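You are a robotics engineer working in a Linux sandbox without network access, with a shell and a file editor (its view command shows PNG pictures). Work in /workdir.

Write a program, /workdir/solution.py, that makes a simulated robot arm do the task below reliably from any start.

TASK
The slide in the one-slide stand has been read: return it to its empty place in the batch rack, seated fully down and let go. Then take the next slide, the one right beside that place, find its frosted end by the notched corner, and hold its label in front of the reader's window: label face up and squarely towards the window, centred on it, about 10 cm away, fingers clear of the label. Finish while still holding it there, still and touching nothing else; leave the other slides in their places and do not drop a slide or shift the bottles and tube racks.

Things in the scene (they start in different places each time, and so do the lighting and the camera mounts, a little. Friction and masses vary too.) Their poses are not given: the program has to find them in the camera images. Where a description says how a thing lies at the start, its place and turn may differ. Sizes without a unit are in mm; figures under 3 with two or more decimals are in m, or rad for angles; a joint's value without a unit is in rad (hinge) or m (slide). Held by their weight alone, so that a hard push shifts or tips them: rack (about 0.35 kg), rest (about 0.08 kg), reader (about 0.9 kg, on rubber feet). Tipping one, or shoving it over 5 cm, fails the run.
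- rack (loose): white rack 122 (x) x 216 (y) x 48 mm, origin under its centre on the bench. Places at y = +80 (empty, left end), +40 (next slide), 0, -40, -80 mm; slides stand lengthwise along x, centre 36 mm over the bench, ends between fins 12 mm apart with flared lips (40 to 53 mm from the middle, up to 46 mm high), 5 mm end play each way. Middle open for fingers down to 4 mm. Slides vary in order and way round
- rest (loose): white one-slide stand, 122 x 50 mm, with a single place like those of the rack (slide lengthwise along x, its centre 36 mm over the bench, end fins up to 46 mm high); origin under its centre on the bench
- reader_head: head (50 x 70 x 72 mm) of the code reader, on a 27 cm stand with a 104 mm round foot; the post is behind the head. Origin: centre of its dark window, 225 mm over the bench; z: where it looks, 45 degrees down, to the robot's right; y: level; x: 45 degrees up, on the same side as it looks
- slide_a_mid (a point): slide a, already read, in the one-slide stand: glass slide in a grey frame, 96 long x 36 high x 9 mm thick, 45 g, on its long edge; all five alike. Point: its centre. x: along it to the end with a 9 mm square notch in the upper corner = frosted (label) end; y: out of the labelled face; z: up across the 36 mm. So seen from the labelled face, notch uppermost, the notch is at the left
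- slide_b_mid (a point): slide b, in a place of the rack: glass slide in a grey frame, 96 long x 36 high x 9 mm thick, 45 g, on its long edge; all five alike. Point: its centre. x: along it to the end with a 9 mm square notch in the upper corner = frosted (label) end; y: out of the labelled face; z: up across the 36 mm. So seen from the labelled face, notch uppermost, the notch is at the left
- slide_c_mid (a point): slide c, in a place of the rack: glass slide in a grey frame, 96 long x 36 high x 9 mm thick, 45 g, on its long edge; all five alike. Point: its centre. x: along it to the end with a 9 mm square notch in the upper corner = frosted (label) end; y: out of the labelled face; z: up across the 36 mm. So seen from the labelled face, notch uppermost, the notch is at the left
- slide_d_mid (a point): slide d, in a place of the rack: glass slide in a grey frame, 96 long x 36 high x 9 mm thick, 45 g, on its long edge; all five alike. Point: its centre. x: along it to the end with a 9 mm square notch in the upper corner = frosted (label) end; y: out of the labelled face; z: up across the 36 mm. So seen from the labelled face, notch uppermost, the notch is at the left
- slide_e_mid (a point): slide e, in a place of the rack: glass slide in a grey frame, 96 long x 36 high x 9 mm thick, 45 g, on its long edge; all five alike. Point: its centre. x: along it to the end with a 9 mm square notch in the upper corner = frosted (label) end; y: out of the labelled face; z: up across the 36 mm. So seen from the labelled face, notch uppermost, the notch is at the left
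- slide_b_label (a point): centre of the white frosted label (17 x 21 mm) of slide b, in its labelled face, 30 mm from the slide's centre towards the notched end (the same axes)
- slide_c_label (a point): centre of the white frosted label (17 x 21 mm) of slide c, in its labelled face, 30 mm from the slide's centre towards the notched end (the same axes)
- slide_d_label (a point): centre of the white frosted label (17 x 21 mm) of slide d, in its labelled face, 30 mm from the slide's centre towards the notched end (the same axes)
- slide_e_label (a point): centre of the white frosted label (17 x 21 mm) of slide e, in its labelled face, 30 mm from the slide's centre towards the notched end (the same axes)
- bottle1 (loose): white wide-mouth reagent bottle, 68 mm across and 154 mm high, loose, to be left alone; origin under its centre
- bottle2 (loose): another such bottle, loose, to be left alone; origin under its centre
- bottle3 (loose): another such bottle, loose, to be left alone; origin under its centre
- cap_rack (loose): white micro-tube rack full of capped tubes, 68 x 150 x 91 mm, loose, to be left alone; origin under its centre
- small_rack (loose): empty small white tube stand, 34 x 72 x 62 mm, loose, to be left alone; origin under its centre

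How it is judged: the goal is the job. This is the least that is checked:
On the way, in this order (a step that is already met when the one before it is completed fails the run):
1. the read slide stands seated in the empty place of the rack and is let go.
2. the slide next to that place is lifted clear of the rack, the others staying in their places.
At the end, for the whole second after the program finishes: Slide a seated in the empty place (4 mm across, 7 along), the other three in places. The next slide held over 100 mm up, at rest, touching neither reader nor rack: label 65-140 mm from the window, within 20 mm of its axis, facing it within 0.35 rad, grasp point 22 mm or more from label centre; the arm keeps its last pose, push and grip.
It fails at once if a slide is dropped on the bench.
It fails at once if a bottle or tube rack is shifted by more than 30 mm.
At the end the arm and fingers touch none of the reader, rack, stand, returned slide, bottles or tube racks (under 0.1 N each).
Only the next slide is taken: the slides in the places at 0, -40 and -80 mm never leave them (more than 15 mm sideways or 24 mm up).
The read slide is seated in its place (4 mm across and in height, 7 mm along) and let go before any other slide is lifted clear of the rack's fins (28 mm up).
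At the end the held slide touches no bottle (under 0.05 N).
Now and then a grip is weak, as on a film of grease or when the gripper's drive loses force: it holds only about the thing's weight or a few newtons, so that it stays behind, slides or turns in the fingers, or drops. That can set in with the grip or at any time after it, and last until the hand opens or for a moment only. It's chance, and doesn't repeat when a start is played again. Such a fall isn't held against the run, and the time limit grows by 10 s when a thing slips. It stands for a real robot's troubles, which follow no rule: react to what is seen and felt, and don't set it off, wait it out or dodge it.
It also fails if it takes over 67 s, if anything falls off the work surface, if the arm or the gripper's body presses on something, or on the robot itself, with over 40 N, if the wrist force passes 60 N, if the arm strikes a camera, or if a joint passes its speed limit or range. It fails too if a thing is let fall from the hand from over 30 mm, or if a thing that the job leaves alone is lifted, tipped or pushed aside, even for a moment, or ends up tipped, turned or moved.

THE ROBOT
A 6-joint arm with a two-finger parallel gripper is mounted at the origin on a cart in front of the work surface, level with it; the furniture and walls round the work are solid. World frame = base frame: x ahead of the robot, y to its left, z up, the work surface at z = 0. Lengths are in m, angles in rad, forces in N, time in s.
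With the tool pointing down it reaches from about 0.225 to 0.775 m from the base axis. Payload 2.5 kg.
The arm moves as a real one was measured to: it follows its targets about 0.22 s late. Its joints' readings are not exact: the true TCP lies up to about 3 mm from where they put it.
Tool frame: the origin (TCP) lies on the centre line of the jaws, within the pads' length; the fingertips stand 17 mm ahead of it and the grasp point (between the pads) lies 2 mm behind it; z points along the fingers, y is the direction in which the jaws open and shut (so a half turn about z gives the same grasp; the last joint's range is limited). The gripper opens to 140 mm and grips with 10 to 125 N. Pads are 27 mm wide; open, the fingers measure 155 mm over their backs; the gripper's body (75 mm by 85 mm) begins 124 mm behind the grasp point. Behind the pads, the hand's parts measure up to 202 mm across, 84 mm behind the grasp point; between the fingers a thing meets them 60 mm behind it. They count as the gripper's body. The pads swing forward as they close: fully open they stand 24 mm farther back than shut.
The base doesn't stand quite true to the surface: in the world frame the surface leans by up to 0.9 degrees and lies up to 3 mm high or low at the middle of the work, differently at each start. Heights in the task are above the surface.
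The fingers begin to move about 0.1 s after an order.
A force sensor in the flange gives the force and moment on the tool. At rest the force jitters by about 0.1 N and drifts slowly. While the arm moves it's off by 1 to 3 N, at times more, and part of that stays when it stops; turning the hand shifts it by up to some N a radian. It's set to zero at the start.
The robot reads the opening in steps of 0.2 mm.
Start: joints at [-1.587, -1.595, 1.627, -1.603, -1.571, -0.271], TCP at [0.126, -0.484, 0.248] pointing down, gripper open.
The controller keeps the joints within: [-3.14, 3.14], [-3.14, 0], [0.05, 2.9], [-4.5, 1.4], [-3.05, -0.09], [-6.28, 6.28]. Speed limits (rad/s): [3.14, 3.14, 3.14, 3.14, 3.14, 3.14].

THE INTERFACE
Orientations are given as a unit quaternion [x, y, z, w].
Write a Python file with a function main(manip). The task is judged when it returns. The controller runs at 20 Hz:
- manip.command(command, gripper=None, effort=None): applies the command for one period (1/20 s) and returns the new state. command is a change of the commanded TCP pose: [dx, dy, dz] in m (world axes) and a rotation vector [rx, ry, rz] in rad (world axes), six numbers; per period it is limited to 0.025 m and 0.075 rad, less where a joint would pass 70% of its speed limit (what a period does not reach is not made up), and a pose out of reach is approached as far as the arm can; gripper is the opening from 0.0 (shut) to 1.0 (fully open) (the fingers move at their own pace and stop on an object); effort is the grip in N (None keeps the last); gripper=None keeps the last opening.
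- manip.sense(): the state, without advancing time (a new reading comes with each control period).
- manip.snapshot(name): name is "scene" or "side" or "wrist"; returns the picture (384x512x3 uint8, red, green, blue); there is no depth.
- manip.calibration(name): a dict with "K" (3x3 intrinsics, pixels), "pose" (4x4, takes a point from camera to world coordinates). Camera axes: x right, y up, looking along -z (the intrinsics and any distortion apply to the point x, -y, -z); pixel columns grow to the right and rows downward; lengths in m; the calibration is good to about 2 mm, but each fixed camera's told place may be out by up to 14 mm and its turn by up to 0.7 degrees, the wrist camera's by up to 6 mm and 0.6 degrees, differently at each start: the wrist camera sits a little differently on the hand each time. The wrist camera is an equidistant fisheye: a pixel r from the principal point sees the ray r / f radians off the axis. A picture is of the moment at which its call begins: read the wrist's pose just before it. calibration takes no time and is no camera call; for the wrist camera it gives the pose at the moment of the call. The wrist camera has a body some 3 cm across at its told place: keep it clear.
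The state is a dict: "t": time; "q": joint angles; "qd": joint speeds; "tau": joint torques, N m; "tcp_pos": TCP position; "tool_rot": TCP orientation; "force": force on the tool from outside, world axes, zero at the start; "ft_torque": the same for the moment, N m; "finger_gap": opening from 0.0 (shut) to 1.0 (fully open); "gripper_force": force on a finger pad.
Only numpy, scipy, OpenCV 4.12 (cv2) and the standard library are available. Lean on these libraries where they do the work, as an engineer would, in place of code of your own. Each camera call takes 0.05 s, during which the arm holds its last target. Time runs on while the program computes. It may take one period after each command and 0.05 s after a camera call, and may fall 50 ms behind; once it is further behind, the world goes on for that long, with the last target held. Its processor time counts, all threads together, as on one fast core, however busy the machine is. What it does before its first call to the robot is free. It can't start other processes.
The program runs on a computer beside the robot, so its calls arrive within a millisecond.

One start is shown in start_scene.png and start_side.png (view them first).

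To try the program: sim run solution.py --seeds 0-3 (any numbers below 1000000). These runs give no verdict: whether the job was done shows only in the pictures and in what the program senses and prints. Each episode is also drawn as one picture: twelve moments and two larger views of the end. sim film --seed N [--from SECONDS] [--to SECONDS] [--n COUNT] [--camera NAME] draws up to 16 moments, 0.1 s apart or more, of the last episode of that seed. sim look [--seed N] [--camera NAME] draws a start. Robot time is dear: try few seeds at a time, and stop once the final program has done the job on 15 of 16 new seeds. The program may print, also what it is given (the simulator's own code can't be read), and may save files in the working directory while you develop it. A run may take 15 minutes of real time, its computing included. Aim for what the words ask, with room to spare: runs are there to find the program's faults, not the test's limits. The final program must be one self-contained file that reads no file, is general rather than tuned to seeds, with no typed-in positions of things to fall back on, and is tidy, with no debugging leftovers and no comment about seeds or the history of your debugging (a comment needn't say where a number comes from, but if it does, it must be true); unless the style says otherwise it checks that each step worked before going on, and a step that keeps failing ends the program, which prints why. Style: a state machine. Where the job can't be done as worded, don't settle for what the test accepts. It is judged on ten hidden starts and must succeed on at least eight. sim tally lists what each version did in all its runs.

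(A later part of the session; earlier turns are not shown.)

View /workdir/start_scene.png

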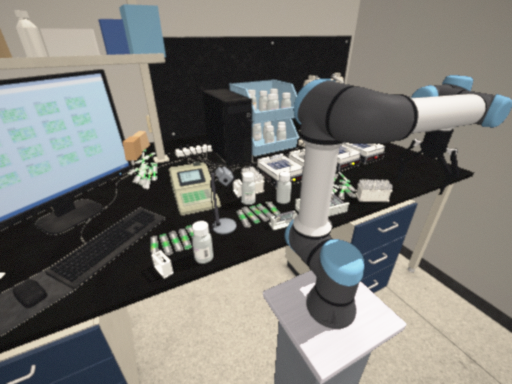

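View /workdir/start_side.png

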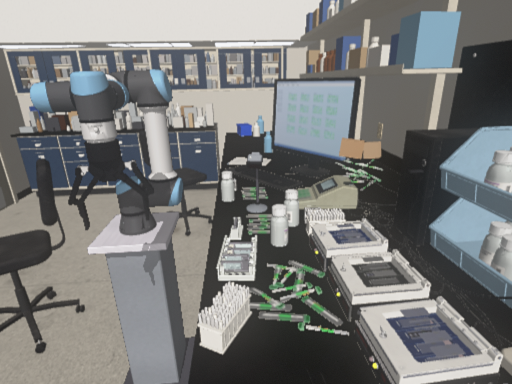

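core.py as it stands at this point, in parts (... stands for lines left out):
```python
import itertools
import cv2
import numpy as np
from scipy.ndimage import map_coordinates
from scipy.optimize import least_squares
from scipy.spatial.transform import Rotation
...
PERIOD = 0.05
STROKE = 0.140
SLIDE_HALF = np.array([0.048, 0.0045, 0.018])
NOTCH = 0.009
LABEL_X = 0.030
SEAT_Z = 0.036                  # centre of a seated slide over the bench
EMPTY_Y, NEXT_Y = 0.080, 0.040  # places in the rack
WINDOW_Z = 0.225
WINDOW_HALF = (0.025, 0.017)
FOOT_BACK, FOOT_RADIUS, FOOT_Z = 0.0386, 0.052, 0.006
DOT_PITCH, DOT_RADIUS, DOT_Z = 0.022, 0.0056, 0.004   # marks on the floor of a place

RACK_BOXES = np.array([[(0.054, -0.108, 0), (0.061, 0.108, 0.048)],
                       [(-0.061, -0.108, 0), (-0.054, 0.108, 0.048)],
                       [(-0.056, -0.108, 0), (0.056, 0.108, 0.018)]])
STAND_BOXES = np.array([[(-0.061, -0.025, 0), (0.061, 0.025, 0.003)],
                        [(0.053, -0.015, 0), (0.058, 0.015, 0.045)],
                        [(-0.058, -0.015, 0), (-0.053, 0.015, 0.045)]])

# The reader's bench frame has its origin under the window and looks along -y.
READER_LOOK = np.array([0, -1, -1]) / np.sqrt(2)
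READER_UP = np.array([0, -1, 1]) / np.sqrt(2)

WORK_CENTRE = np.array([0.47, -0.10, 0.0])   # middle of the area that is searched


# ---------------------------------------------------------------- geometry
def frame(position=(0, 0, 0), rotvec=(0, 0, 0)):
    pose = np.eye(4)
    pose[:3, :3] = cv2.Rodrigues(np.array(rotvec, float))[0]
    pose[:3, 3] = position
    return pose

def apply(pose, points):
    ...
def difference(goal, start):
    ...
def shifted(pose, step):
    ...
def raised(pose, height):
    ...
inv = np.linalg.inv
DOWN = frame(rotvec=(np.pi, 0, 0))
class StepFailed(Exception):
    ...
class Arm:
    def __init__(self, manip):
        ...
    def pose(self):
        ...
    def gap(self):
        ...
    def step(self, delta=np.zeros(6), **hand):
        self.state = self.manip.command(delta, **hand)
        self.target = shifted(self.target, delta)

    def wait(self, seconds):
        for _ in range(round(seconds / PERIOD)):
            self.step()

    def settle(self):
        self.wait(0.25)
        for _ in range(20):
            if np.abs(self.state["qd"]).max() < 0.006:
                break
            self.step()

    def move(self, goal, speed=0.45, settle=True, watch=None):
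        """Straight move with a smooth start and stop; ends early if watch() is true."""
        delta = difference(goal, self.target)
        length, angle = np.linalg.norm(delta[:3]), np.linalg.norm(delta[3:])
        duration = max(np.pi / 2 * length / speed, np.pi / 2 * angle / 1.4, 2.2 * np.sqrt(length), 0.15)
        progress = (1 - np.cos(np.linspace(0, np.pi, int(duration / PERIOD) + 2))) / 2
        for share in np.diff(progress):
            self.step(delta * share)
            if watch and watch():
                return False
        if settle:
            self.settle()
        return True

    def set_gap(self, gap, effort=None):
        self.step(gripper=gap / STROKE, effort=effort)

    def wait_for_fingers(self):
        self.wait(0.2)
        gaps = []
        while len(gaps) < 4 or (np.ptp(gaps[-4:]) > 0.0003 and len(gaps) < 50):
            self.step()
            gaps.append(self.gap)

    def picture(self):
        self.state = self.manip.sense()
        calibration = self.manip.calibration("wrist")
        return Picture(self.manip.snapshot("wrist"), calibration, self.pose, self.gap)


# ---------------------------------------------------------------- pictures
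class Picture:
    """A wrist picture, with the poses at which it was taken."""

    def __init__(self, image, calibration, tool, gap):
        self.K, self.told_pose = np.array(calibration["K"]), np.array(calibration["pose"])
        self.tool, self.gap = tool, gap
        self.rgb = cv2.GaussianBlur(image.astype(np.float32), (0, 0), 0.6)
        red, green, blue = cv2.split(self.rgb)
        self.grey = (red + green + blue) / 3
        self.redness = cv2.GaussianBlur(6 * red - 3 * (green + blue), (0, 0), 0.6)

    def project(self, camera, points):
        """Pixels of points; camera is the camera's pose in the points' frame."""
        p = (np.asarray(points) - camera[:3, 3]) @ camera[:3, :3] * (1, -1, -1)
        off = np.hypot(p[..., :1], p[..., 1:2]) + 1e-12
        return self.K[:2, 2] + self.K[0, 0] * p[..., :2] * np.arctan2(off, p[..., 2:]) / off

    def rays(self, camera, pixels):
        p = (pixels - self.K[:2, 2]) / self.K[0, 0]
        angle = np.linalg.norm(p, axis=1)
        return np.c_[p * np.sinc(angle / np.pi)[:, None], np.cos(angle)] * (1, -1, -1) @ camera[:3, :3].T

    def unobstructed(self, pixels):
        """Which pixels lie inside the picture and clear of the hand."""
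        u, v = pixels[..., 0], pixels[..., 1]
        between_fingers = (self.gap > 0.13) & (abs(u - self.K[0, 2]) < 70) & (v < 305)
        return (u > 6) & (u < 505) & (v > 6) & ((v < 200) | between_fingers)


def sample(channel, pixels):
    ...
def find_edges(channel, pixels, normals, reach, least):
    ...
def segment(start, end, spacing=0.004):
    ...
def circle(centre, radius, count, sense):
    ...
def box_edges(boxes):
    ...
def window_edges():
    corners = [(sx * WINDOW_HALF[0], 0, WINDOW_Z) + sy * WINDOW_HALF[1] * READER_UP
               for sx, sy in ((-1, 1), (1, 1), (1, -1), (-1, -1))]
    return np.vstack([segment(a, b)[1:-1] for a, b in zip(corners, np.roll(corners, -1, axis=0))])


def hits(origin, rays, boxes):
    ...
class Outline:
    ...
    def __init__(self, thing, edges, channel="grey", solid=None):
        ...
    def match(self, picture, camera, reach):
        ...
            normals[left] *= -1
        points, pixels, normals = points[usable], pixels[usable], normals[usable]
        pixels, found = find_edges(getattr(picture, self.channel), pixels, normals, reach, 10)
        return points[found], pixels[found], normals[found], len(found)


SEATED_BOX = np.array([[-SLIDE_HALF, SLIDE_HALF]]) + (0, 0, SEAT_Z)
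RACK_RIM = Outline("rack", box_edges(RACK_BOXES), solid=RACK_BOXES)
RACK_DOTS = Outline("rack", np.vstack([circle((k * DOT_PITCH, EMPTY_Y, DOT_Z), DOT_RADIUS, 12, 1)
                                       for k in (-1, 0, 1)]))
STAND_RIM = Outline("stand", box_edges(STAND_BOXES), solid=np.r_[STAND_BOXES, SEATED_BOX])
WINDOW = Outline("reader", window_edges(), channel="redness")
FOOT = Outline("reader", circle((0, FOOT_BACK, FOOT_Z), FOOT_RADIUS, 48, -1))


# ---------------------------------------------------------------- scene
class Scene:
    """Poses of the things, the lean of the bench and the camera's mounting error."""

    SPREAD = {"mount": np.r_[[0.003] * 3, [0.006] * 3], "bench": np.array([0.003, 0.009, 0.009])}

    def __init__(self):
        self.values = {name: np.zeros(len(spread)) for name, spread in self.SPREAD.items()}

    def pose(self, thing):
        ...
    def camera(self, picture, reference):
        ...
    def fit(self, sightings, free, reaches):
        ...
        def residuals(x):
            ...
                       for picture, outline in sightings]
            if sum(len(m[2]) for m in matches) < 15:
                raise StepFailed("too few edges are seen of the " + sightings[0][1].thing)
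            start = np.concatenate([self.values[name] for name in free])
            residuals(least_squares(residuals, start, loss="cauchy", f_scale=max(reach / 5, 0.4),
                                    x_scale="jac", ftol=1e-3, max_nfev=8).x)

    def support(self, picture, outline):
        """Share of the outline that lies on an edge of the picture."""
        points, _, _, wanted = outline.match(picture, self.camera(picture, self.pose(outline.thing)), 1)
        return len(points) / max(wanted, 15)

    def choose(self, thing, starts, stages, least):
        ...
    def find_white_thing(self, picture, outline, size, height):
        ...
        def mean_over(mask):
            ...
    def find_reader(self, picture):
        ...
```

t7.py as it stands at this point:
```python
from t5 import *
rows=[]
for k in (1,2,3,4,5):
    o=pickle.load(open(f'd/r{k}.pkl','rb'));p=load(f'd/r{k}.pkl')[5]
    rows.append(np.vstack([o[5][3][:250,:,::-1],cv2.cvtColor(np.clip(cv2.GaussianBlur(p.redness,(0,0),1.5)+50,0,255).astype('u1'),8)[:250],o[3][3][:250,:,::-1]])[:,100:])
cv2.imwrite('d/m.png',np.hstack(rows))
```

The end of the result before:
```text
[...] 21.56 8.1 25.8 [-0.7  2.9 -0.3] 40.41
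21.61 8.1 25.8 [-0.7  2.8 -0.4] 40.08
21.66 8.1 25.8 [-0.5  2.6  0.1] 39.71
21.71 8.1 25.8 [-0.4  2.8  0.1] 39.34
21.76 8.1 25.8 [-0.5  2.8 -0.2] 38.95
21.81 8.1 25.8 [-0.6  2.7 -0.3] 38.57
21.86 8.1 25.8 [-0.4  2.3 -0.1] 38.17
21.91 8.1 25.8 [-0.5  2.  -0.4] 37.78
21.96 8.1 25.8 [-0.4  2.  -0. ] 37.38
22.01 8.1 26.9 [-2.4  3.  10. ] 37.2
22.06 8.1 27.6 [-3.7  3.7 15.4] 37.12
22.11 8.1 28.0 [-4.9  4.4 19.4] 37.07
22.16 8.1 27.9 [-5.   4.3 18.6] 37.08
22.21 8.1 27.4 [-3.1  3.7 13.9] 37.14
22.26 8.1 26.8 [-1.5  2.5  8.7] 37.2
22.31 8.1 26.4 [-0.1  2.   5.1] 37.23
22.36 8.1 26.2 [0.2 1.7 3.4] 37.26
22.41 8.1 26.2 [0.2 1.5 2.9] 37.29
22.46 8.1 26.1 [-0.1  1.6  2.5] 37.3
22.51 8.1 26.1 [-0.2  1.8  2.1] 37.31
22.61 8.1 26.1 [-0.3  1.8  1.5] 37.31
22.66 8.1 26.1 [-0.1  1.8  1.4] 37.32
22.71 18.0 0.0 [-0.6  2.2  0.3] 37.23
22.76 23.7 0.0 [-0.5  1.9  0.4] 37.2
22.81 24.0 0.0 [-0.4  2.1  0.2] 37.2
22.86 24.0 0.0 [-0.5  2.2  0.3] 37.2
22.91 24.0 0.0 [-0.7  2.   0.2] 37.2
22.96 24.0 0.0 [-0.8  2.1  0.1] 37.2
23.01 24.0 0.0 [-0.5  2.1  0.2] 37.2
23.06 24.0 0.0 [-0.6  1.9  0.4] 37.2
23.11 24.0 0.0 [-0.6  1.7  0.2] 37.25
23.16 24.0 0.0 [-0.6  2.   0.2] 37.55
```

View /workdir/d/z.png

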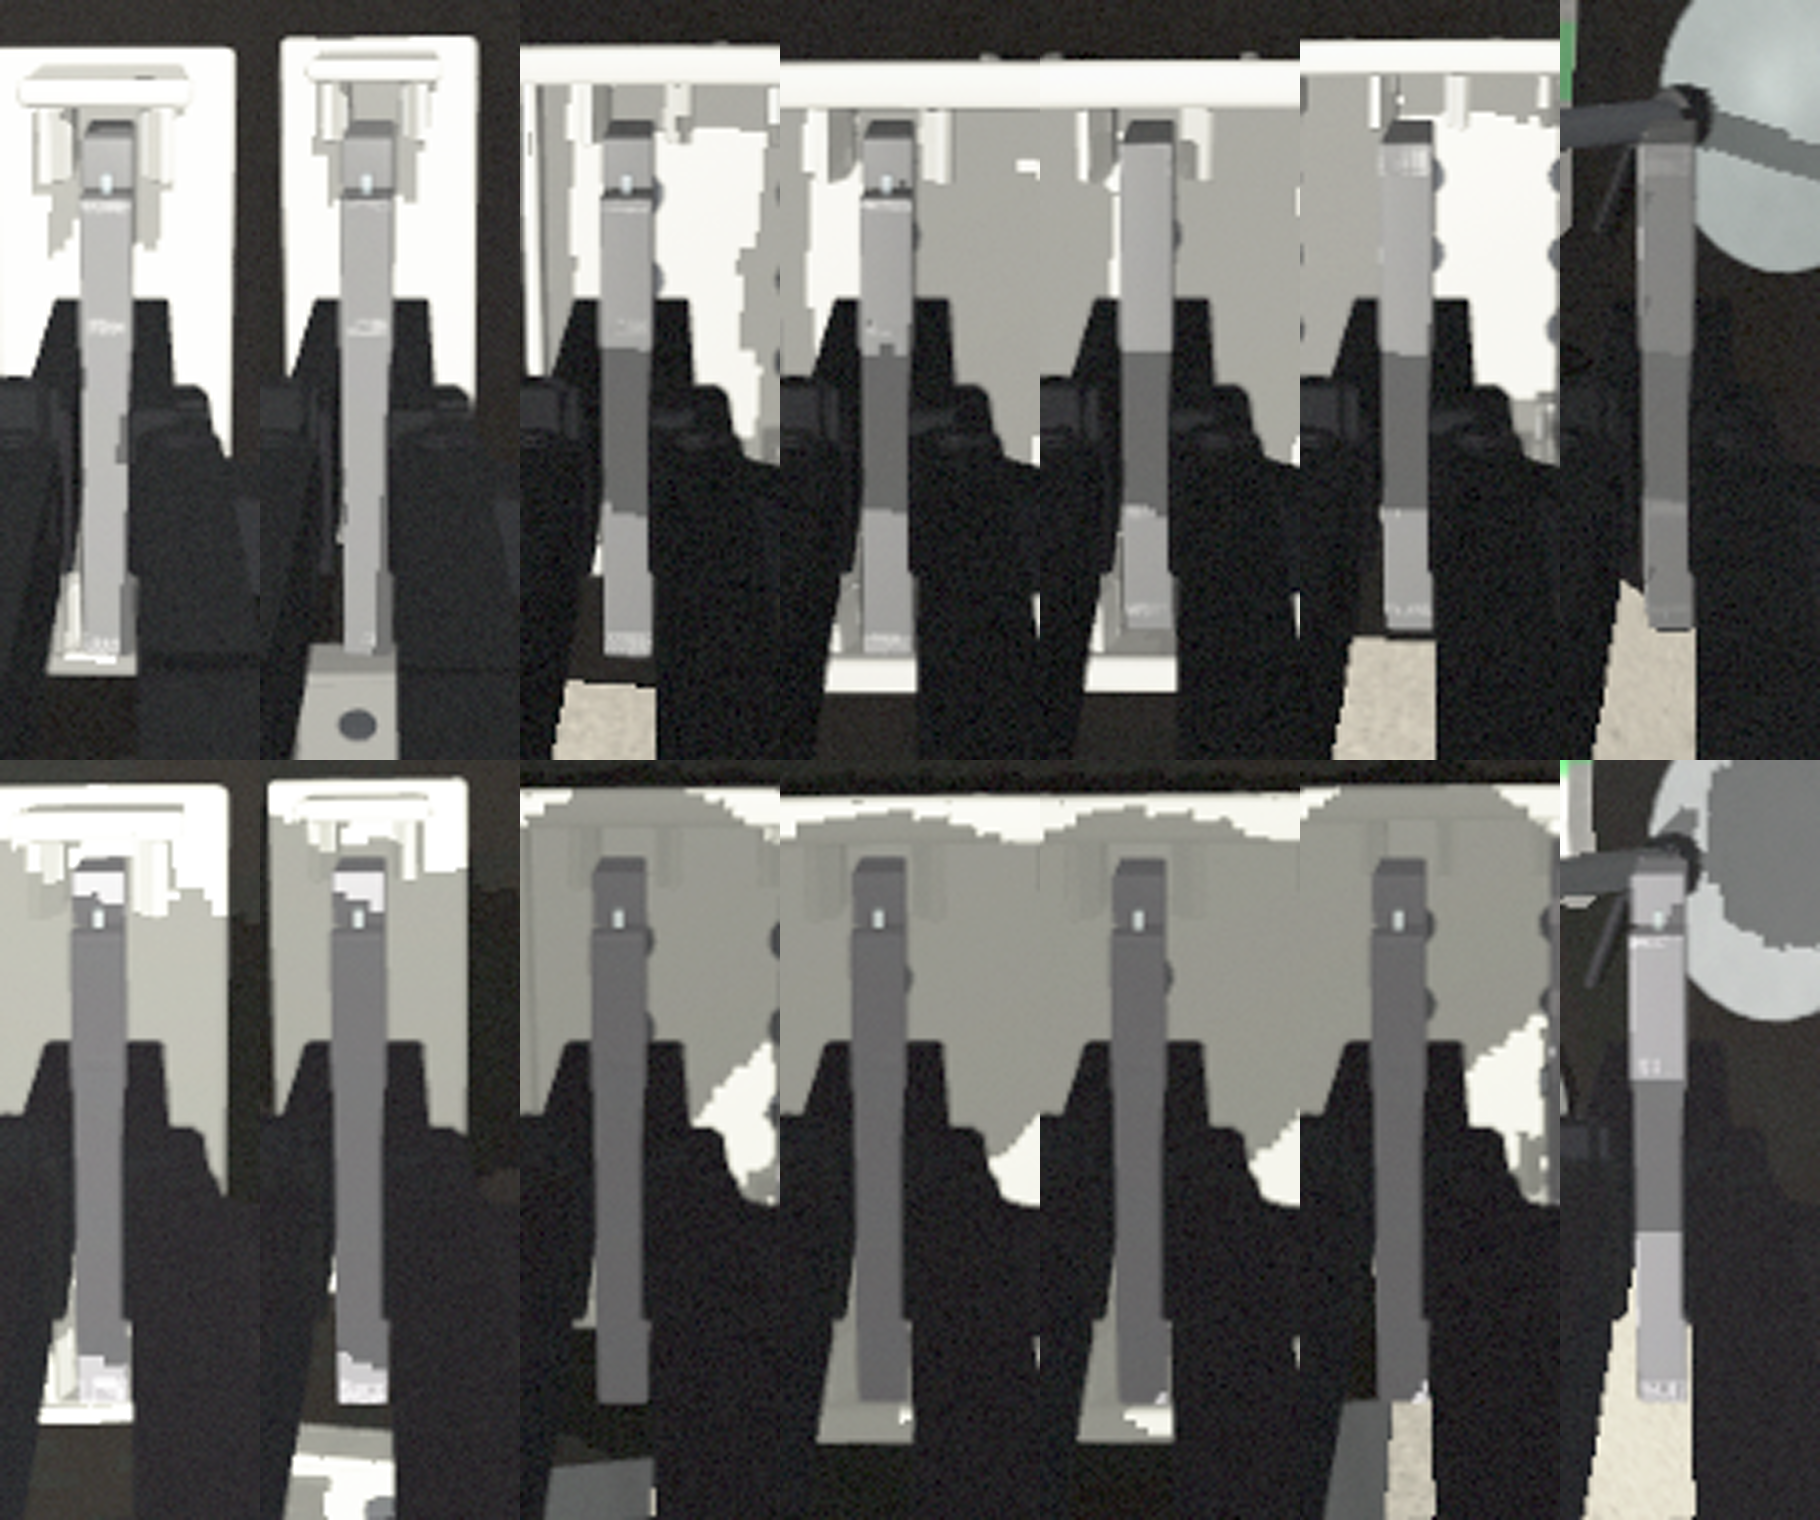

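```bash
cd /workdir; python3 - <<'E'
s=open('core.py').read()
def rep(a,b):
    global s
    assert s.count(a)==1,a
    s=s.replace(a,b)
def between(a,b,new):
    global s
    i=s.index(a);j=s.index(b,i) if b else len(s)
    s=s[:i]+new+s[j:]
s='''"""Return the read slide to the rack, then show the next slide's label to the reader.

Everything is located with the wrist camera: edge models of the rack, the stand and the reader
are fitted to several pictures at once, together with the camera's mounting error and the lean
of the bench. The job itself is the state machine in class Job.
"""
'''+s
between("WINDOW_Z = 0.225","RACK_BOXES","""DOT_PITCH, DOT_RADIUS, DOT_Z = 0.022, 0.0056, 0.004   # marks on the floor of a place

""")
between("# The reader's bench frame","# ---------------------------------------------------------------- geometry","""# The reader's frame has its origin under the centre of its foot; the head looks towards -y.
READER_LOOK = np.array([0, -1, -1]) / np.sqrt(2)
READER_UP = np.array([0, -1, 1]) / np.sqrt(2)
WINDOW_CENTRE = np.array([0, -0.0386, 0.225])
WINDOW_HALF = (0.025, 0.017)
BEZEL_CENTRE = WINDOW_CENTRE + 0.025 * READER_UP - 0.0144 * READER_LOOK
FOOT_RADIUS, FOOT_Z = 0.052, 0.006
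POST_Y, POST_RADIUS = 0.0365, 0.0063

WORK_CENTRE = np.array([0.50, -0.05, 0.0])   # middle of the area that is searched
WORK_HALF = (0.22, 0.44)

# ---------------------------------------------------------------- handling
GRIP_Z = 0.037          # TCP over the bench when a seated slide is gripped
HOVER = 0.060           # lift that takes a slide clear of fins, walls and other slides
GRIP_FORCE = 20.0
NARROW_GAP = 0.026      # opening that fits between neighbouring slides
READING_DISTANCE = 0.100


""")
between("    def settle(self):","    def picture(self):",'''    def settle(self):
        self.wait(0.25)
        for _ in range(20):
            if np.abs(self.state["qd"]).max() < 0.008:
                break
            self.step()

    def halt(self):
        """Take back the part of the command that the arm has not carried out yet."""
        self.step(np.clip(difference(self.pose, self.target), -0.014, 0.014))

    def move(self, *goals, speed=0.42, settle=True, watch=None):
        """Pass through the goals with a smooth start and stop; watch() is called every period."""
        poses = [self.target, *goals]
        legs = [difference(end, start) for start, end in zip(poses, goals)]
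        times = np.cumsum([0] + [max(np.linalg.norm(leg[:3]) / speed, np.linalg.norm(leg[3:]) / 1.4, 1e-6)
                                 for leg in legs])
        pace = np.convolve(np.ones(int(times[-1] / PERIOD) + 1), np.ones(6))
        for time in np.cumsum(pace) / pace.sum() * times[-1]:
            leg = min(np.searchsorted(times, time), len(legs)) - 1
            share = (time - times[leg]) / (times[leg + 1] - times[leg])
            self.step(difference(shifted(poses[leg], legs[leg] * share), self.target))
            if watch:
                watch()
        if settle:
            self.settle()

    def descend(self, goal, top_speed, beyond):
        """Go down the goal's vertical, slowing to a creep, until touching or `beyond` below it.

        Returns the height over the goal at which something was touched, or None.
        """
        up, free = np.array([0, 0, 1.0]), self.state["force"].copy()
        while (height := (self.target[:3, 3] - goal[:3, 3]) @ up) > -beyond:
            speed = np.clip(6 * (height - 0.003), 0.006, top_speed)
            self.step(np.r_[-up * speed * PERIOD, 0, 0, 0])
            if np.linalg.norm(self.state["force"] - free) > 4:
                self.halt()
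                return (self.pose[:3, 3] - goal[:3, 3]) @ up
        return None

    def set_gap(self, gap):
        self.step(gripper=gap / STROKE, effort=GRIP_FORCE)

    def wait_for_fingers(self):
        self.wait(0.1)
        gaps = []
        while len(gaps) < 3 or (np.ptp(gaps[-3:]) > 0.0003 and len(gaps) < 40):
            self.step()
            gaps.append(self.gap)

''')
# descend along the goal's own axis
rep('''        up, free = np.array([0, 0, 1.0]), self.state["force"].copy()
''','''        free = np.array(self.state["force"])
''')
rep("def descend(self, goal, top_speed, beyond):","def descend(self, goal, up, top_speed, beyond):")
rep("Go down the goal's vertical, slowing to a creep, until touching or `beyond` below it.","Go down against `up`, slowing to a creep, until touching or `beyond` below the goal.")
rep("""        self.redness = cv2.GaussianBlur(6 * red - 3 * (green + blue), (0, 0), 0.6)
""","""        self.redness = cv2.GaussianBlur(6 * (red - green), (0, 0), 0.6)
        self.log_rgb = cv2.split(np.log(self.rgb + 10))
""")
rep("""    def unobstructed(self""",'''    def colours(self, camera, points):
        """Logarithmic colour at each point."""
        pixels = self.project(camera, points)
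        return np.stack([sample(channel, pixels) for channel in self.log_rgb], axis=-1)

    def unobstructed(self''')
rep("(sx * WINDOW_HALF[0], 0, WINDOW_Z) + sy","WINDOW_CENTRE + (sx * WINDOW_HALF[0], 0, 0) + sy")
between('FOOT = Outline','# ---------------------------------------------------------------- scene','''FOOT = Outline("reader", circle((0, 0, FOOT_Z), FOOT_RADIUS, 48, -1))
BEZEL = Outline("reader", segment(BEZEL_CENTRE + (0.028, 0, 0), BEZEL_CENTRE - (0.028, 0, 0), 0.002))
POST = Outline("reader", np.r_[segment((-POST_RADIUS, POST_Y, 0.03), (-POST_RADIUS, POST_Y, 0.17), 0.007),
                               segment((POST_RADIUS, POST_Y, 0.17), (POST_RADIUS, POST_Y, 0.03), 0.007)])
HOLDER_OUTLINES = (RACK_RIM, RACK_DOTS, STAND_RIM)
READER_OUTLINES = (FOOT, BEZEL, POST, WINDOW)


''')
between("    def support(self",None,'''    def support(self, picture, outline, reach=1):
        """Share of the outline that lies on an edge of the picture."""
        points, _, _, wanted = outline.match(picture, self.camera(picture, self.pose(outline.thing)), reach)
        return len(points) / max(wanted, 15)

    def choose(self, picture, outlines, starts):
        """Fit a thing from each start in turn and keep the pose that the edges support best."""
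        thing, best, most = outlines[0].thing, None, 0.5
        for start in starts:
            self.values[thing] = np.array(start)
            try:
                self.fit([(picture, outline) for outline in outlines], [thing], (8, 4, 2))
            except StepFailed:
                continue
            support = np.mean([self.support(picture, outline) for outline in outlines])
            if support > most:
                best, most = self.values[thing], support
            if support > 0.75:
                break
        if best is None:
            raise StepFailed(f"the {thing} is not found")
        self.values[thing] = best

    def plan_view(self, picture, height):
        """Grid over the bench at this height, and how white the picture is there (0 to 1)."""
        x, y = np.mgrid[-WORK_HALF[0]:WORK_HALF[0]:CELL, -WORK_HALF[1]:WORK_HALF[1]:CELL]
        grid = np.dstack([x, y, np.full_like(x, height)]) + WORK_CENTRE
        pixels = picture.project(self.camera(picture, self.pose("bench")), grid)
        level, seen = sample(picture.rgb.min(axis=2), pixels), picture.unobstructed(pixels)
        dark, bright = np.percentile(level[seen], (20, 97))
        white = np.where(seen, np.clip((level - dark) / (0.7 * (bright - dark)), 0, 1), 0.2)
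        return grid[..., :2], white.astype(np.float32)

    def find_holder(self, picture, outline, height):
        """Search for a white rectangle the size of the outline, dark on all four sides."""
        grid, white = self.plan_view(picture, height)
        half = outline.solid[:, 1, :2].max(axis=0)
        x, y = kernel_grid(np.hypot(*half))
        yaws, scores = np.radians(np.arange(-90, 90, 6)), []
        for yaw in yaws:
            along, across = x * np.cos(yaw) + y * np.sin(yaw), y * np.cos(yaw) - x * np.sin(yaw)
            beyond = np.array([along, -along, across, -across]) - np.repeat(half, 2)[:, None, None]
            outside = beyond.max(axis=0)
            sides = [mean_over(white, (side == outside) & border(outside)) for side in beyond]
            scores.append(mean_over(white, outside < 0) - (np.max(sides, axis=0) + np.mean(sides, axis=0)) / 2)
        peaks = best_peaks(np.max(scores, axis=0))
        self.choose(picture, [outline], np.c_[grid[peaks], yaws[np.argmax(scores, axis=0)[peaks]]])

    def find_reader(self, picture):
        """Search for the round foot, then for the turn that puts head and post on their edges."""
        grid, white = self.plan_view(picture, FOOT_Z)
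        outside = np.hypot(*kernel_grid(FOOT_RADIUS)) - FOOT_RADIUS
        score = mean_over(white, outside < 0) - 1.5 * mean_over(white, border(outside))

        def turn_support(start):
            self.values["reader"] = np.array(start)
            return sum(self.support(picture, outline, 2) for outline in (BEZEL, POST, WINDOW))

        def starts():
            for centre in grid[best_peaks(score)]:
                self.values["reader"] = np.r_[centre, 0]
                try:
                    self.fit([(picture, FOOT)], ["reader"], (6, 3))
                except StepFailed:
                    continue
                x, y, _ = self.values["reader"]
                yield max(((x, y, yaw) for yaw in np.arange(-0.9, 0.9, 0.04)), key=turn_support)

        self.choose(picture, READER_OUTLINES, starts())
''')
rep("""class Scene:
""",'''CELL = 0.004   # of the plan view that is searched


def kernel_grid(radius):
    span = int(radius / CELL) + 5
    return np.mgrid[-span:span + 1, -span:span + 1] * CELL


def border(outside):
    return (outside > 0.003) & (outside < 0.018)


def mean_over(image, mask):
    return cv2.filter2D(image, -1, (mask / mask.sum()).astype(np.float32), borderType=cv2.BORDER_CONSTANT)


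def best_peaks(score, count=6):
    rows, columns = np.nonzero(score == cv2.dilate(score, np.ones((7, 7))))
    order = np.argsort(-score[rows, columns])[:count]
    return rows[order], columns[order]


class Scene:
''')
open('core.py','w').write(s)
E
cat > slide.py <<'E'


# ---------------------------------------------------------------- slides
# A slide's frame here has its origin at the centre, x along its place and z up;
# `notch` is +1 or -1, the end of x at which the notch is.
LENGTH, THICK, TOP = SLIDE_HALF
HELD = inv(frame((0, 0, GRIP_Z - SEAT_Z)) @ DOWN)   # a slide in the tool frame, as gripped


def lattice(x, y, z):
    return np.stack(np.broadcast_arrays(x, y, z), axis=-1)


def edge_strength(colours):
    """Saturating measure (0 to 1) of the colour change at each sample of a profile."""
    return np.tanh(np.linalg.norm(np.gradient(colours, axis=0), axis=-1) / 0.06)


def is_seated(picture, camera):
    """Whether both halves of a slide's top face are where a seated slide's would be."""
    y = np.arange(-0.012, 0.012, 0.0004)
    play = np.arange(-0.0024, 0.0025, 0.0002)
    for side in (1, -1):
        points = lattice(side * np.linspace(0.004, 0.034, 16), y[:, None], TOP)
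        strength = edge_strength(np.median(picture.colours(camera, points), axis=1))
        if np.minimum(*(np.interp(play + edge, y, strength) for edge in (THICK, -THICK))).max() < 0.4:
            return False
    return True


def notch_evidence(picture, camera):
    """From a slanting view of a seated slide: two signed measures of which end is the frosted one.

    The first is from the step that the notch makes in the top edge, the second from the frame,
    which is opaque beside the label where the other end shows glass.
    """
    x = np.arange(-0.058, 0.058, 0.0004)
    play = np.arange(-0.005, 0.0051, 0.0002)
    top, floor = (edge_strength(picture.colours(camera, lattice(x[:, None], np.linspace(-0.003, 0.003, 7), z))
                                .mean(axis=1)) for z in (TOP, TOP - NOTCH))
    step = [(np.interp(play + notch * (LENGTH - NOTCH), x, top) + np.interp(play - notch * LENGTH, x, top)
             + np.interp(play + notch * LENGTH, x, floor) - 60 * abs(play)).max() for notch in (1, -1)]
    face = lattice(x[:, None], np.sign(camera[1, 3]) * THICK, np.linspace(-0.008, 0.008, 9))
    level = picture.colours(camera, face).mean(axis=(1, 2))
    darkest = [level[abs(x - notch * 0.019) < 0.005].min() for notch in (1, -1)]
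    return step[0] - step[1], darkest[1] - darkest[0]


def match_held(picture, camera, notch, shifts):
    """Score each shift (along, down, pitch) of a held slide by the edges at its corners."""
    x = np.arange(-0.085, 0.085, 0.0004)
    line = lattice(x[:, None], np.linspace(-0.002, 0.002, 5), TOP)
    strength = edge_strength(picture.colours(camera, line).mean(axis=1))
    along, down, pitch = shifts.T

    def seen_at(corner_x, corner_z):
        """Where the camera sees a corner against the top edge of the unshifted slide."""
        px = along + corner_x * np.cos(pitch) + corner_z * np.sin(pitch) - camera[0, 3]
        pz = -down + corner_z * np.cos(pitch) - corner_x * np.sin(pitch) - camera[2, 3]
        return camera[0, 3] + px * (TOP - camera[2, 3]) / pz

    def edge(position):
        return np.interp(position, x, strength, left=0, right=0)

    near_top, near_bottom = seen_at(LENGTH, TOP - NOTCH * (notch > 0)), seen_at(LENGTH, -TOP)
    score = edge(np.maximum(near_top, near_bottom)) + 0.5 * edge(near_top) * (near_bottom > near_top + 0.001)
    step = edge(seen_at(notch * (LENGTH - NOTCH), TOP))
    if notch > 0:
        return score + 0.5 * step + edge(seen_at(-LENGTH, TOP))
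    return score + step + 0.5 * edge(seen_at(-LENGTH, TOP - NOTCH))


class Grip:
    """Where a slide lies in the hand, kept up to date from the wrist camera."""

    SLIPS = np.mgrid[-0.014:0.0141:0.001, -0.008:0.034:0.001, -0.6:0.601:0.025].reshape(3, -1).T
    UNLIKELY = np.array([60, 15, 1.5])   # score lost per unit of slip

    def __init__(self, scene, picture, notch=None):
        """Begin with a picture of the slide gripped and still seated."""
        self.scene = scene
        shifts = lattice(np.arange(-0.006, 0.0061, 0.0002), 0, 0)
        scores = {end: match_held(picture, self.camera(picture), end, shifts) - 60 * abs(shifts[:, 0])
                  for end in ([notch] if notch else [1, -1])}
        self.notch = max(scores, key=lambda end: scores[end].max())
        self.shift = shifts[scores[self.notch].argmax()]

    def camera(self, picture):
        return self.scene.camera(picture, picture.tool @ HELD)

    @property
    def slide(self):
        """The slide's pose in the tool frame."""
        along, down, pitch = self.shift
        return HELD @ frame((along, 0, -down), (0, pitch, 0))

    def has_slipped(self, picture):
        """Measure the slide's pose again; adopt it if it is clearly different."""
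        score = match_held(picture, self.camera(picture), self.notch, self.shift + self.SLIPS)
        score -= abs(self.SLIPS) @ self.UNLIKELY
        small = (abs(self.SLIPS) < (0.0025, 0.0035, 0.06)).all(axis=1)
        if score.max() < score[small].max() + 0.25:
            return False
        self.shift = self.shift + self.SLIPS[score.argmax()]
        return True
E
cat > t9.py <<'E'
exec(open('core.py').read()+open('slide.py').read())
import pickle,time
np.set_printoptions(precision=4,suppress=True,linewidth=150)
def load(f):
    return [Picture(im,c,frame(s['tcp_pos'],Rotation.from_quat(s['tool_rot']).as_rotvec()),s['finger_gap']*.14) for n,s,c,im in pickle.load(open(f,'rb')) if n=='wrist']
for k in (1,2,3,4,5):
    V=load(f'd/r{k}.pkl');S=Scene()
    S.find_holder(V[0],RACK_RIM,.03);S.find_holder(V[0],STAND_RIM,.015);S.values['stand'][2]%=np.pi
    s=[(p,o) for p in V[:5] for o in HOLDER_OUTLINES]
    S.fit(s,['mount','bench','rack','stand'],(8,4,2))
    S.find_reader(V[5]);print(k,S.values['reader'])
    S.fit(s+[(V[5],o) for o in READER_OUTLINES],list(S.values),(3,2));print(S.values['reader'],S.values['mount'],[round(S.support(V[5],o),2) for o in READER_OUTLINES])
    P=lambda y:S.pose('rack')@frame((0,y,SEAT_Z))
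    print('notch',[np.round(notch_evidence(V[i],S.camera(V[i],P(.04))),2) for i in (1,3)],'others',[np.round(notch_evidence(V[i],S.camera(V[i],P(y))),2) for i,y in ((2,-.04),(2,-.08))])
    print('seated',[[int(is_seated(V[i],S.camera(V[i],P(y)))) for y in (.08,.04,0)] for i in (1,2,3)], is_seated(V[4],S.camera(V[4],S.pose('stand')@frame((0,0,SEAT_Z)))))
    if len(V)>6:
        print([is_seated(V[12],S.camera(V[12],raised(P(.08),h))) for h in (0,-.028)],is_seated(V[12],S.camera(V[12],S.pose('stand')@frame((0,0,SEAT_Z)))))
        for ii in ((8,9,10,11),(14,15,16)):
            g=Grip(S,V[ii[0]]);t=time.process_time();print('grip',g.notch,g.shift,[g.has_slipped(V[i]) for i in ii],g.shift,time.process_time()-t)
            for off in ((0,-.006,0),(0,-.012,0),(0,-.024,0),(0,0,.15),(0,-.01,-.15),(.006,0,0)):
                r=[]
                for i in ii[1:]:
                    g=Grip(S,V[ii[0]]);t0=g.shift.copy();g.shift=g.shift+off;g.has_slipped(V[i]);r.append(((g.shift-t0)*[1000,1000,57]).round(0))
                print('   ',off,*r)
E
OPENBLAS_NUM_THREADS=1 python3 t9.py
```

```text
1 [ 0.5601  0.2125 -0.3246]
[ 0.5591  0.2099 -0.3254] [-0.0025  0.0042  0.0001  0.0052 -0.0053 -0.0123] [0.75, 1.0, 0.6, 1.0]
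notch [array([0.44, 0.43]), array([0.5 , 0.62])] others [array([-0.83, -0.65]), array([0.63, 0.47])]
seated [[1, 1, 1], [0, 1, 1], [0, 0, 1]] True
[True, True] False
grip 1 [0.0002 0.     0.    ] [False, False, False, False] [0.0002 0.     0.    ] 0.07726023000000026
    (0, -0.006, 0) [ 0. -1.  0.] [0. 0. 0.] [ 0. -6.  0.]
    (0, -0.012, 0) [  0. -12.   0.] [0. 0. 0.] [  0. -12.   0.]
    (0, -0.024, 0) [  1. -12.   1.] [0. 0. 0.] [  2. -17.   0.]
    (0, 0, 0.15) [0. 0. 0.] [0. 0. 0.] [0. 1. 0.]
    (0, -0.01, -0.15) [ 0.  0. -1.] [ 0. -1. -1.] [  0.  -9. -17.]
    (0.006, 0, 0) [ 4. -6. -3.] [0. 0. 0.] [ 2. -2.  0.]
grip 1 [0.0012 0.     0.    ] [False, False, False] [0.0012 0.     0.    ] 0.08742313200000051
    (0, -0.006, 0) [ 0. -6.  0.] [ 0. -6.  0.]
    (0, -0.012, 0) [ 0. -1.  0.] [ 0. -1.  0.]
    (0, -0.024, 0) [  0. -24.   0.] [  0. -24.   0.]
    (0, 0, 0.15) [0. 0. 3.] [0. 0. 0.]
    (0, -0.01, -0.15) [ 0. -1. -1.] [  0. -10.  -9.]
    (0.006, 0, 0) [0. 0. 0.] [ 4. -7. -3.]
2 [ 0.5931  0.1401 -0.0759]
[ 0.5919  0.1342 -0.041 ] [ 0.0039  0.0026  0.0032  0.0057 -0.0009 -0.0114] [0.82, 1.0, 0.57, 0.69]
notch [array([-0.34, -0.45]), array([-0.76, -0.41])] others [array([-0.81, -0.27]), array([1.1 , 0.38])]
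seated [[1, 1, 1], [0, 1, 1], [0, 1, 1]] True
3 [ 0.5695  0.1859 -0.0771]
[ 0.5637  0.1712 -0.0852] [ 0.0002 -0.0022  0.0072  0.0055  0.0012 -0.0138] [0.53, 1.0, 0.6, 0.84]
notch [array([-0.36, -0.45]), array([-0.54, -0.52])] others [array([1.04, 0.31]), array([-1.21, -0.37])]
seated [[1, 1, 1], [0, 1, 1], [0, 0, 1]] True
4 [0.5412 0.1637 0.0626]
[0.5406 0.1597 0.1007] [-0.0009  0.0046  0.0046  0.003   0.0031 -0.0026] [0.85, 1.0, 0.47, 1.0]
notch [array([-0.83, -0.76]), array([-0.66, -0.55])] others [array([0.73, 0.5 ]), array([-0.59, -0.53])]
seated [[1, 1, 1], [0, 1, 1], [0, 1, 1]] True
[True, True] False
grip 1 [-0.0002  0.      0.    ] [False, False, False, False] [-0.0002  0.      0.    ] 0.10634089899999921
    (0, -0.006, 0) [ 0. -6.  0.] [ 0. -6.  0.] [ 0. -6.  0.]
    (0, -0.012, 0) [  0. -12.   0.] [  0. -12.   0.] [  0. -12.   0.]
    (0, -0.024, 0) [  0. -24.   0.] [  1. -11.   0.] [  2. -16.   0.]
    (0, 0, 0.15) [ 0. -5.  1.] [0. 0. 3.] [ 0. -1.  3.]
    (0, -0.01, -0.15) [ 1. -8.  0.] [  1. -10.   0.] [  0. -10.  -9.]
    (0.006, 0, 0) [ 1. -8.  0.] [0. 0. 0.] [ 3. -6.  0.]
grip -1 [-0.  0.  0.] [False, False, False] [-0.  0.  0.] 0.052776156000000185
    (0, -0.006, 0) [ 0. -6.  0.] [ 0. -6.  0.]
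    (0, -0.012, 0) [  0. -12.   0.] [  5. -15.  -7.]
    (0, -0.024, 0) [ 0. -6.  0.] [  6. -18.  -9.]
    (0, 0, 0.15) [ 0. -4.  3.] [-3. -2.  6.]
    (0, -0.01, -0.15) [  0. -10.  -9.] [  6. -17.  -9.]
    (0.006, 0, 0) [ 0. -5.  0.] [ 8. 33. -3.]
5 [0.4969 0.1751 0.0621]
[0.4969 0.1753 0.0636] [-0.0012  0.0004 -0.0002  0.0063 -0.0047 -0.0096] [0.75, 1.0, 0.25, 1.0]
notch [array([0.87, 0.27]), array([0.43, 0.53])] others [array([-0.76, -0.23]), array([1.19, 0.29])]
seated [[1, 1, 1], [0, 1, 1], [0, 1, 1]] True
[True, False] False
grip -1 [0.0002 0.     0.    ] [False, False, True, False] [-0.0028 -0.008  -0.05  ] 0.07350275099999948
    (0, -0.006, 0) [ 0. -6.  0.] [ -1. -13.  -6.] [ -1. -14. -10.]
    (0, -0.012, 0) [  0. -12.   0.] [  0. -12.   0.] [  0. -15.  -7.]
    (0, -0.024, 0) [  0. -24.   0.] [  0. -15.  -7.] [  0. -24.   0.]
    (0, 0, 0.15) [0. 0. 3.] [-3. -8. -3.] [-3. -8. -3.]
    (0, -0.01, -0.15) [  0. -10.  -9.] [  0. -10.  -9.] [  0. -10.  -9.]
    (0.006, 0, 0) [ 3. -6.  0.] [-3. -8. -3.] [-3. -8. -3.]
grip 1 [-0.  0.  0.] [False, False, False] [-0.  0.  0.] 0.0593923870000026
    (0, -0.006, 0) [0. 1. 0.] [ 0. -6.  0.]
    (0, -0.012, 0) [0. 1. 0.] [ 0.  0. -1.]
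    (0, -0.024, 0) [0. 1. 0.] [ 0.  0. -1.]
    (0, 0, 0.15) [0. 0. 9.] [0. 2. 1.]
    (0, -0.01, -0.15) [0. 1. 0.] [ 2.  3. -7.]
    (0.006, 0, 0) [1. 0. 1.] [6. 0. 0.]
```

```bash
cd /workdir; sed -i 's/np.log(self.rgb + 10)/np.log(self.rgb + 30)/' core.py
cat > t10.py <<'E'
exec(open('core.py').read()+open('slide.py').read())
import pickle,time
np.set_printoptions(precision=4,suppress=True,linewidth=150)
def load(f):
    return [Picture(im,c,frame(s['tcp_pos'],Rotation.from_quat(s['tool_rot']).as_rotvec()),s['finger_gap']*.14) for n,s,c,im in pickle.load(open(f,'rb')) if n=='wrist']
SS=pickle.load(open('d/SS.pkl','rb'))
cols=[]
for k in (1,4,5):
    V=load(f'd/r{k}.pkl');S=Scene();S.values=SS[k];rows=[]
    for i in (8,9,10,14,15,16):
        p=V[i];cam=S.camera(p,p.tool@HELD)
        x=np.arange(-.066,.066,.0002)
        uv=p.project(cam,lattice(x,np.arange(-.008,.008,.0002)[:,None],TOP)).astype('f4')
        a=cv2.remap(p.rgb,uv[...,0],uv[...,1],1)[...,::-1].astype('u1')
        c=p.colours(cam,lattice(x[:,None],np.linspace(-.002,.002,5),TOP)).mean(1)
        g=np.linalg.norm(c[10:]-c[:-10],axis=1)/1.73
        b=np.full((130,len(x),3),255,'u1')
        cv2.polylines(b,[np.c_[np.arange(len(g))+5,129-g*120].astype('i4')],False,(0,0,255))
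        cv2.polylines(b,[np.c_[np.arange(len(x)),129-(c.mean(1)-3.4)*55].astype('i4')],False,(0,0,0))
        for e in (-.048,-.039,.039,.048): b[::3,int((e+.066)/.0002)]=(255,0,0)
        rows+=[a,b]
    cols.append(np.vstack(rows))
cv2.imwrite('d/m.png',np.hstack(cols))
E
python3 t10.py
```

View /workdir/d/m.png

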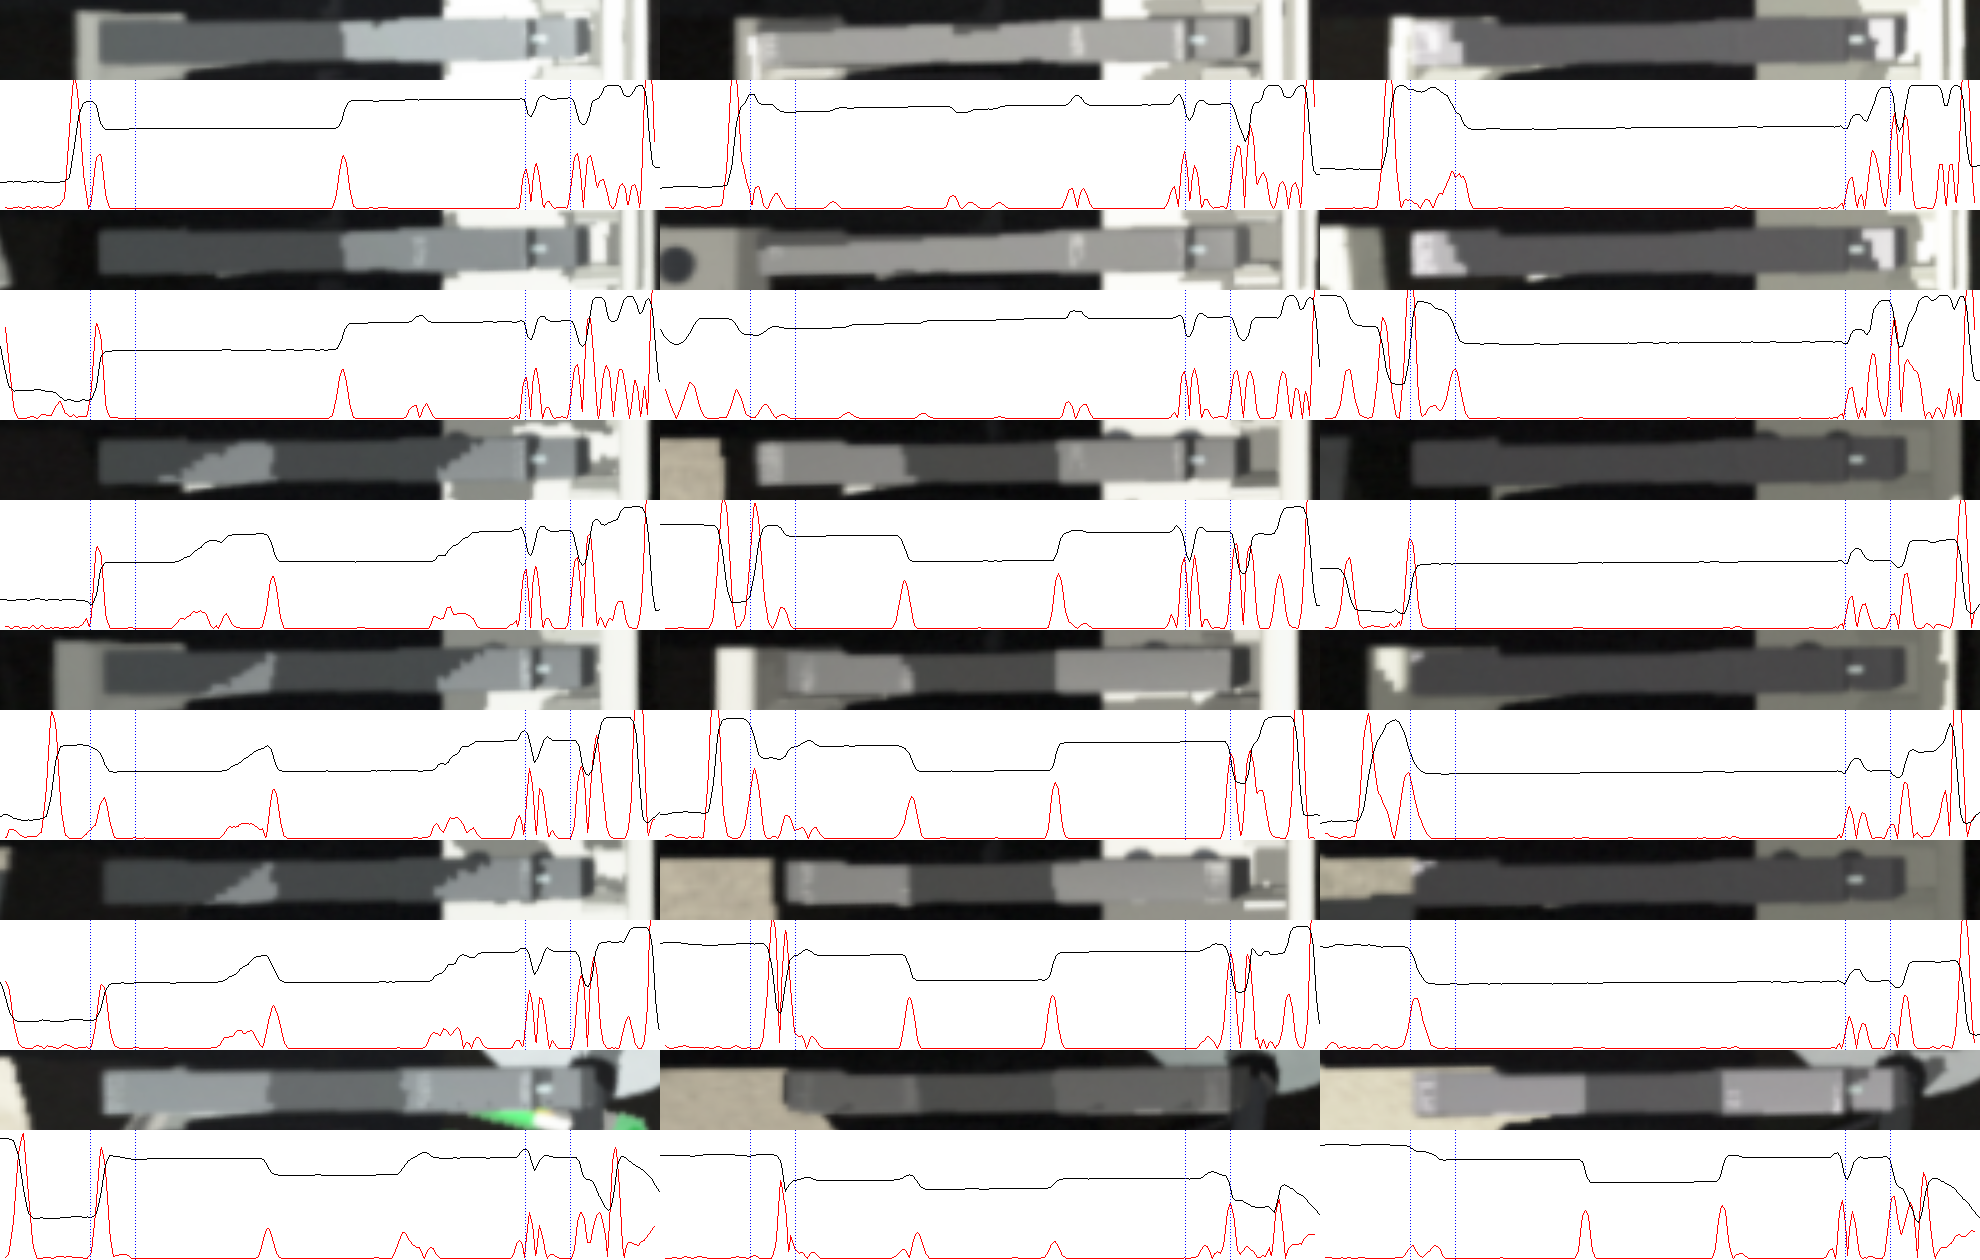

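```bash
cd /workdir; cat > t11.py <<'E'
exec(open('t10.py').read().split('cols=[]')[0])
for k in (1,4,5):
    V=load(f'd/r{k}.pkl');S=Scene();S.values=SS[k]
    for i in (8,9,10,11,14,15,16):
        p=V[i];cam=S.camera(p,p.tool@HELD);out=[]
        for sd in (-1,1):
            P=lattice(np.linspace(-.014,.008,16),sd*THICK,TOP);uv=p.project(cam,P);n=p.project(cam,P-[0,sd*.001,0])-uv;sc=np.linalg.norm(n,axis=1)
            e,ok=find_edges(p.grey,uv,n/sc[:,None],3,5)
            d=((e-uv)*n).sum(1)/sc**2;out+=[np.median(d),d.std(),ok.mean()]
        print(k,i,cam[:3,3].round(4),np.round(out,2))
E
python3 t11.py
```

```text
1 8 [ 0.0716 -0.0047  0.2055] [0.65 0.03 1.   0.39 0.14 1.  ]
1 9 [ 0.0716 -0.0047  0.2055] [0.65 0.07 1.   0.38 0.14 1.  ]
1 10 [ 0.0716 -0.0047  0.2055] [0.65 0.15 1.   0.38 0.13 1.  ]
1 11 [ 0.0716 -0.0047  0.2055] [0.65 0.09 1.   0.36 0.13 1.  ]
1 14 [ 0.0716 -0.0047  0.2055] [0.65 0.08 1.   0.34 0.12 1.  ]
1 15 [ 0.0716 -0.0047  0.2055] [0.64 0.06 1.   0.34 0.14 1.  ]
1 16 [ 0.0716 -0.0047  0.2055] [0.62 0.03 1.   0.32 0.14 1.  ]
4 8 [ 0.073  -0.0063  0.2087] [1.19 0.1  1.   0.16 0.14 1.  ]
4 9 [ 0.073  -0.0063  0.2087] [1.67 0.27 1.   0.15 0.07 1.  ]
4 10 [ 0.073  -0.0063  0.2087] [1.16 0.09 1.   0.19 0.08 1.  ]
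4 11 [ 0.073  -0.0063  0.2087] [1.16 0.09 1.   0.19 0.08 1.  ]
4 14 [ 0.073  -0.0063  0.2087] [1.14 0.09 1.   0.22 0.07 1.  ]
4 15 [ 0.073  -0.0063  0.2087] [1.16 0.09 1.   0.2  0.07 1.  ]
4 16 [ 0.073  -0.0063  0.2087] [1.16 0.1  1.   0.21 0.08 1.  ]
5 8 [ 0.0678 -0.006   0.2079] [1.29 0.22 1.   0.06 0.1  1.  ]
5 9 [ 0.0678 -0.006   0.2079] [1.27 0.22 1.   0.07 0.11 1.  ]
5 10 [ 0.0678 -0.006   0.2079] [1.27 0.22 1.   0.03 0.09 1.  ]
5 11 [ 0.0678 -0.006   0.2079] [1.29 0.22 1.   0.04 0.1  1.  ]
5 14 [ 0.0678 -0.006   0.2079] [1.28 0.22 1.   0.02 0.1  1.  ]
5 15 [ 0.0678 -0.006   0.2079] [1.27 0.21 1.   0.06 0.1  1.  ]
5 16 [ 0.0678 -0.006   0.2079] [1.28 0.22 1.   0.04 0.1  1.  ]
```

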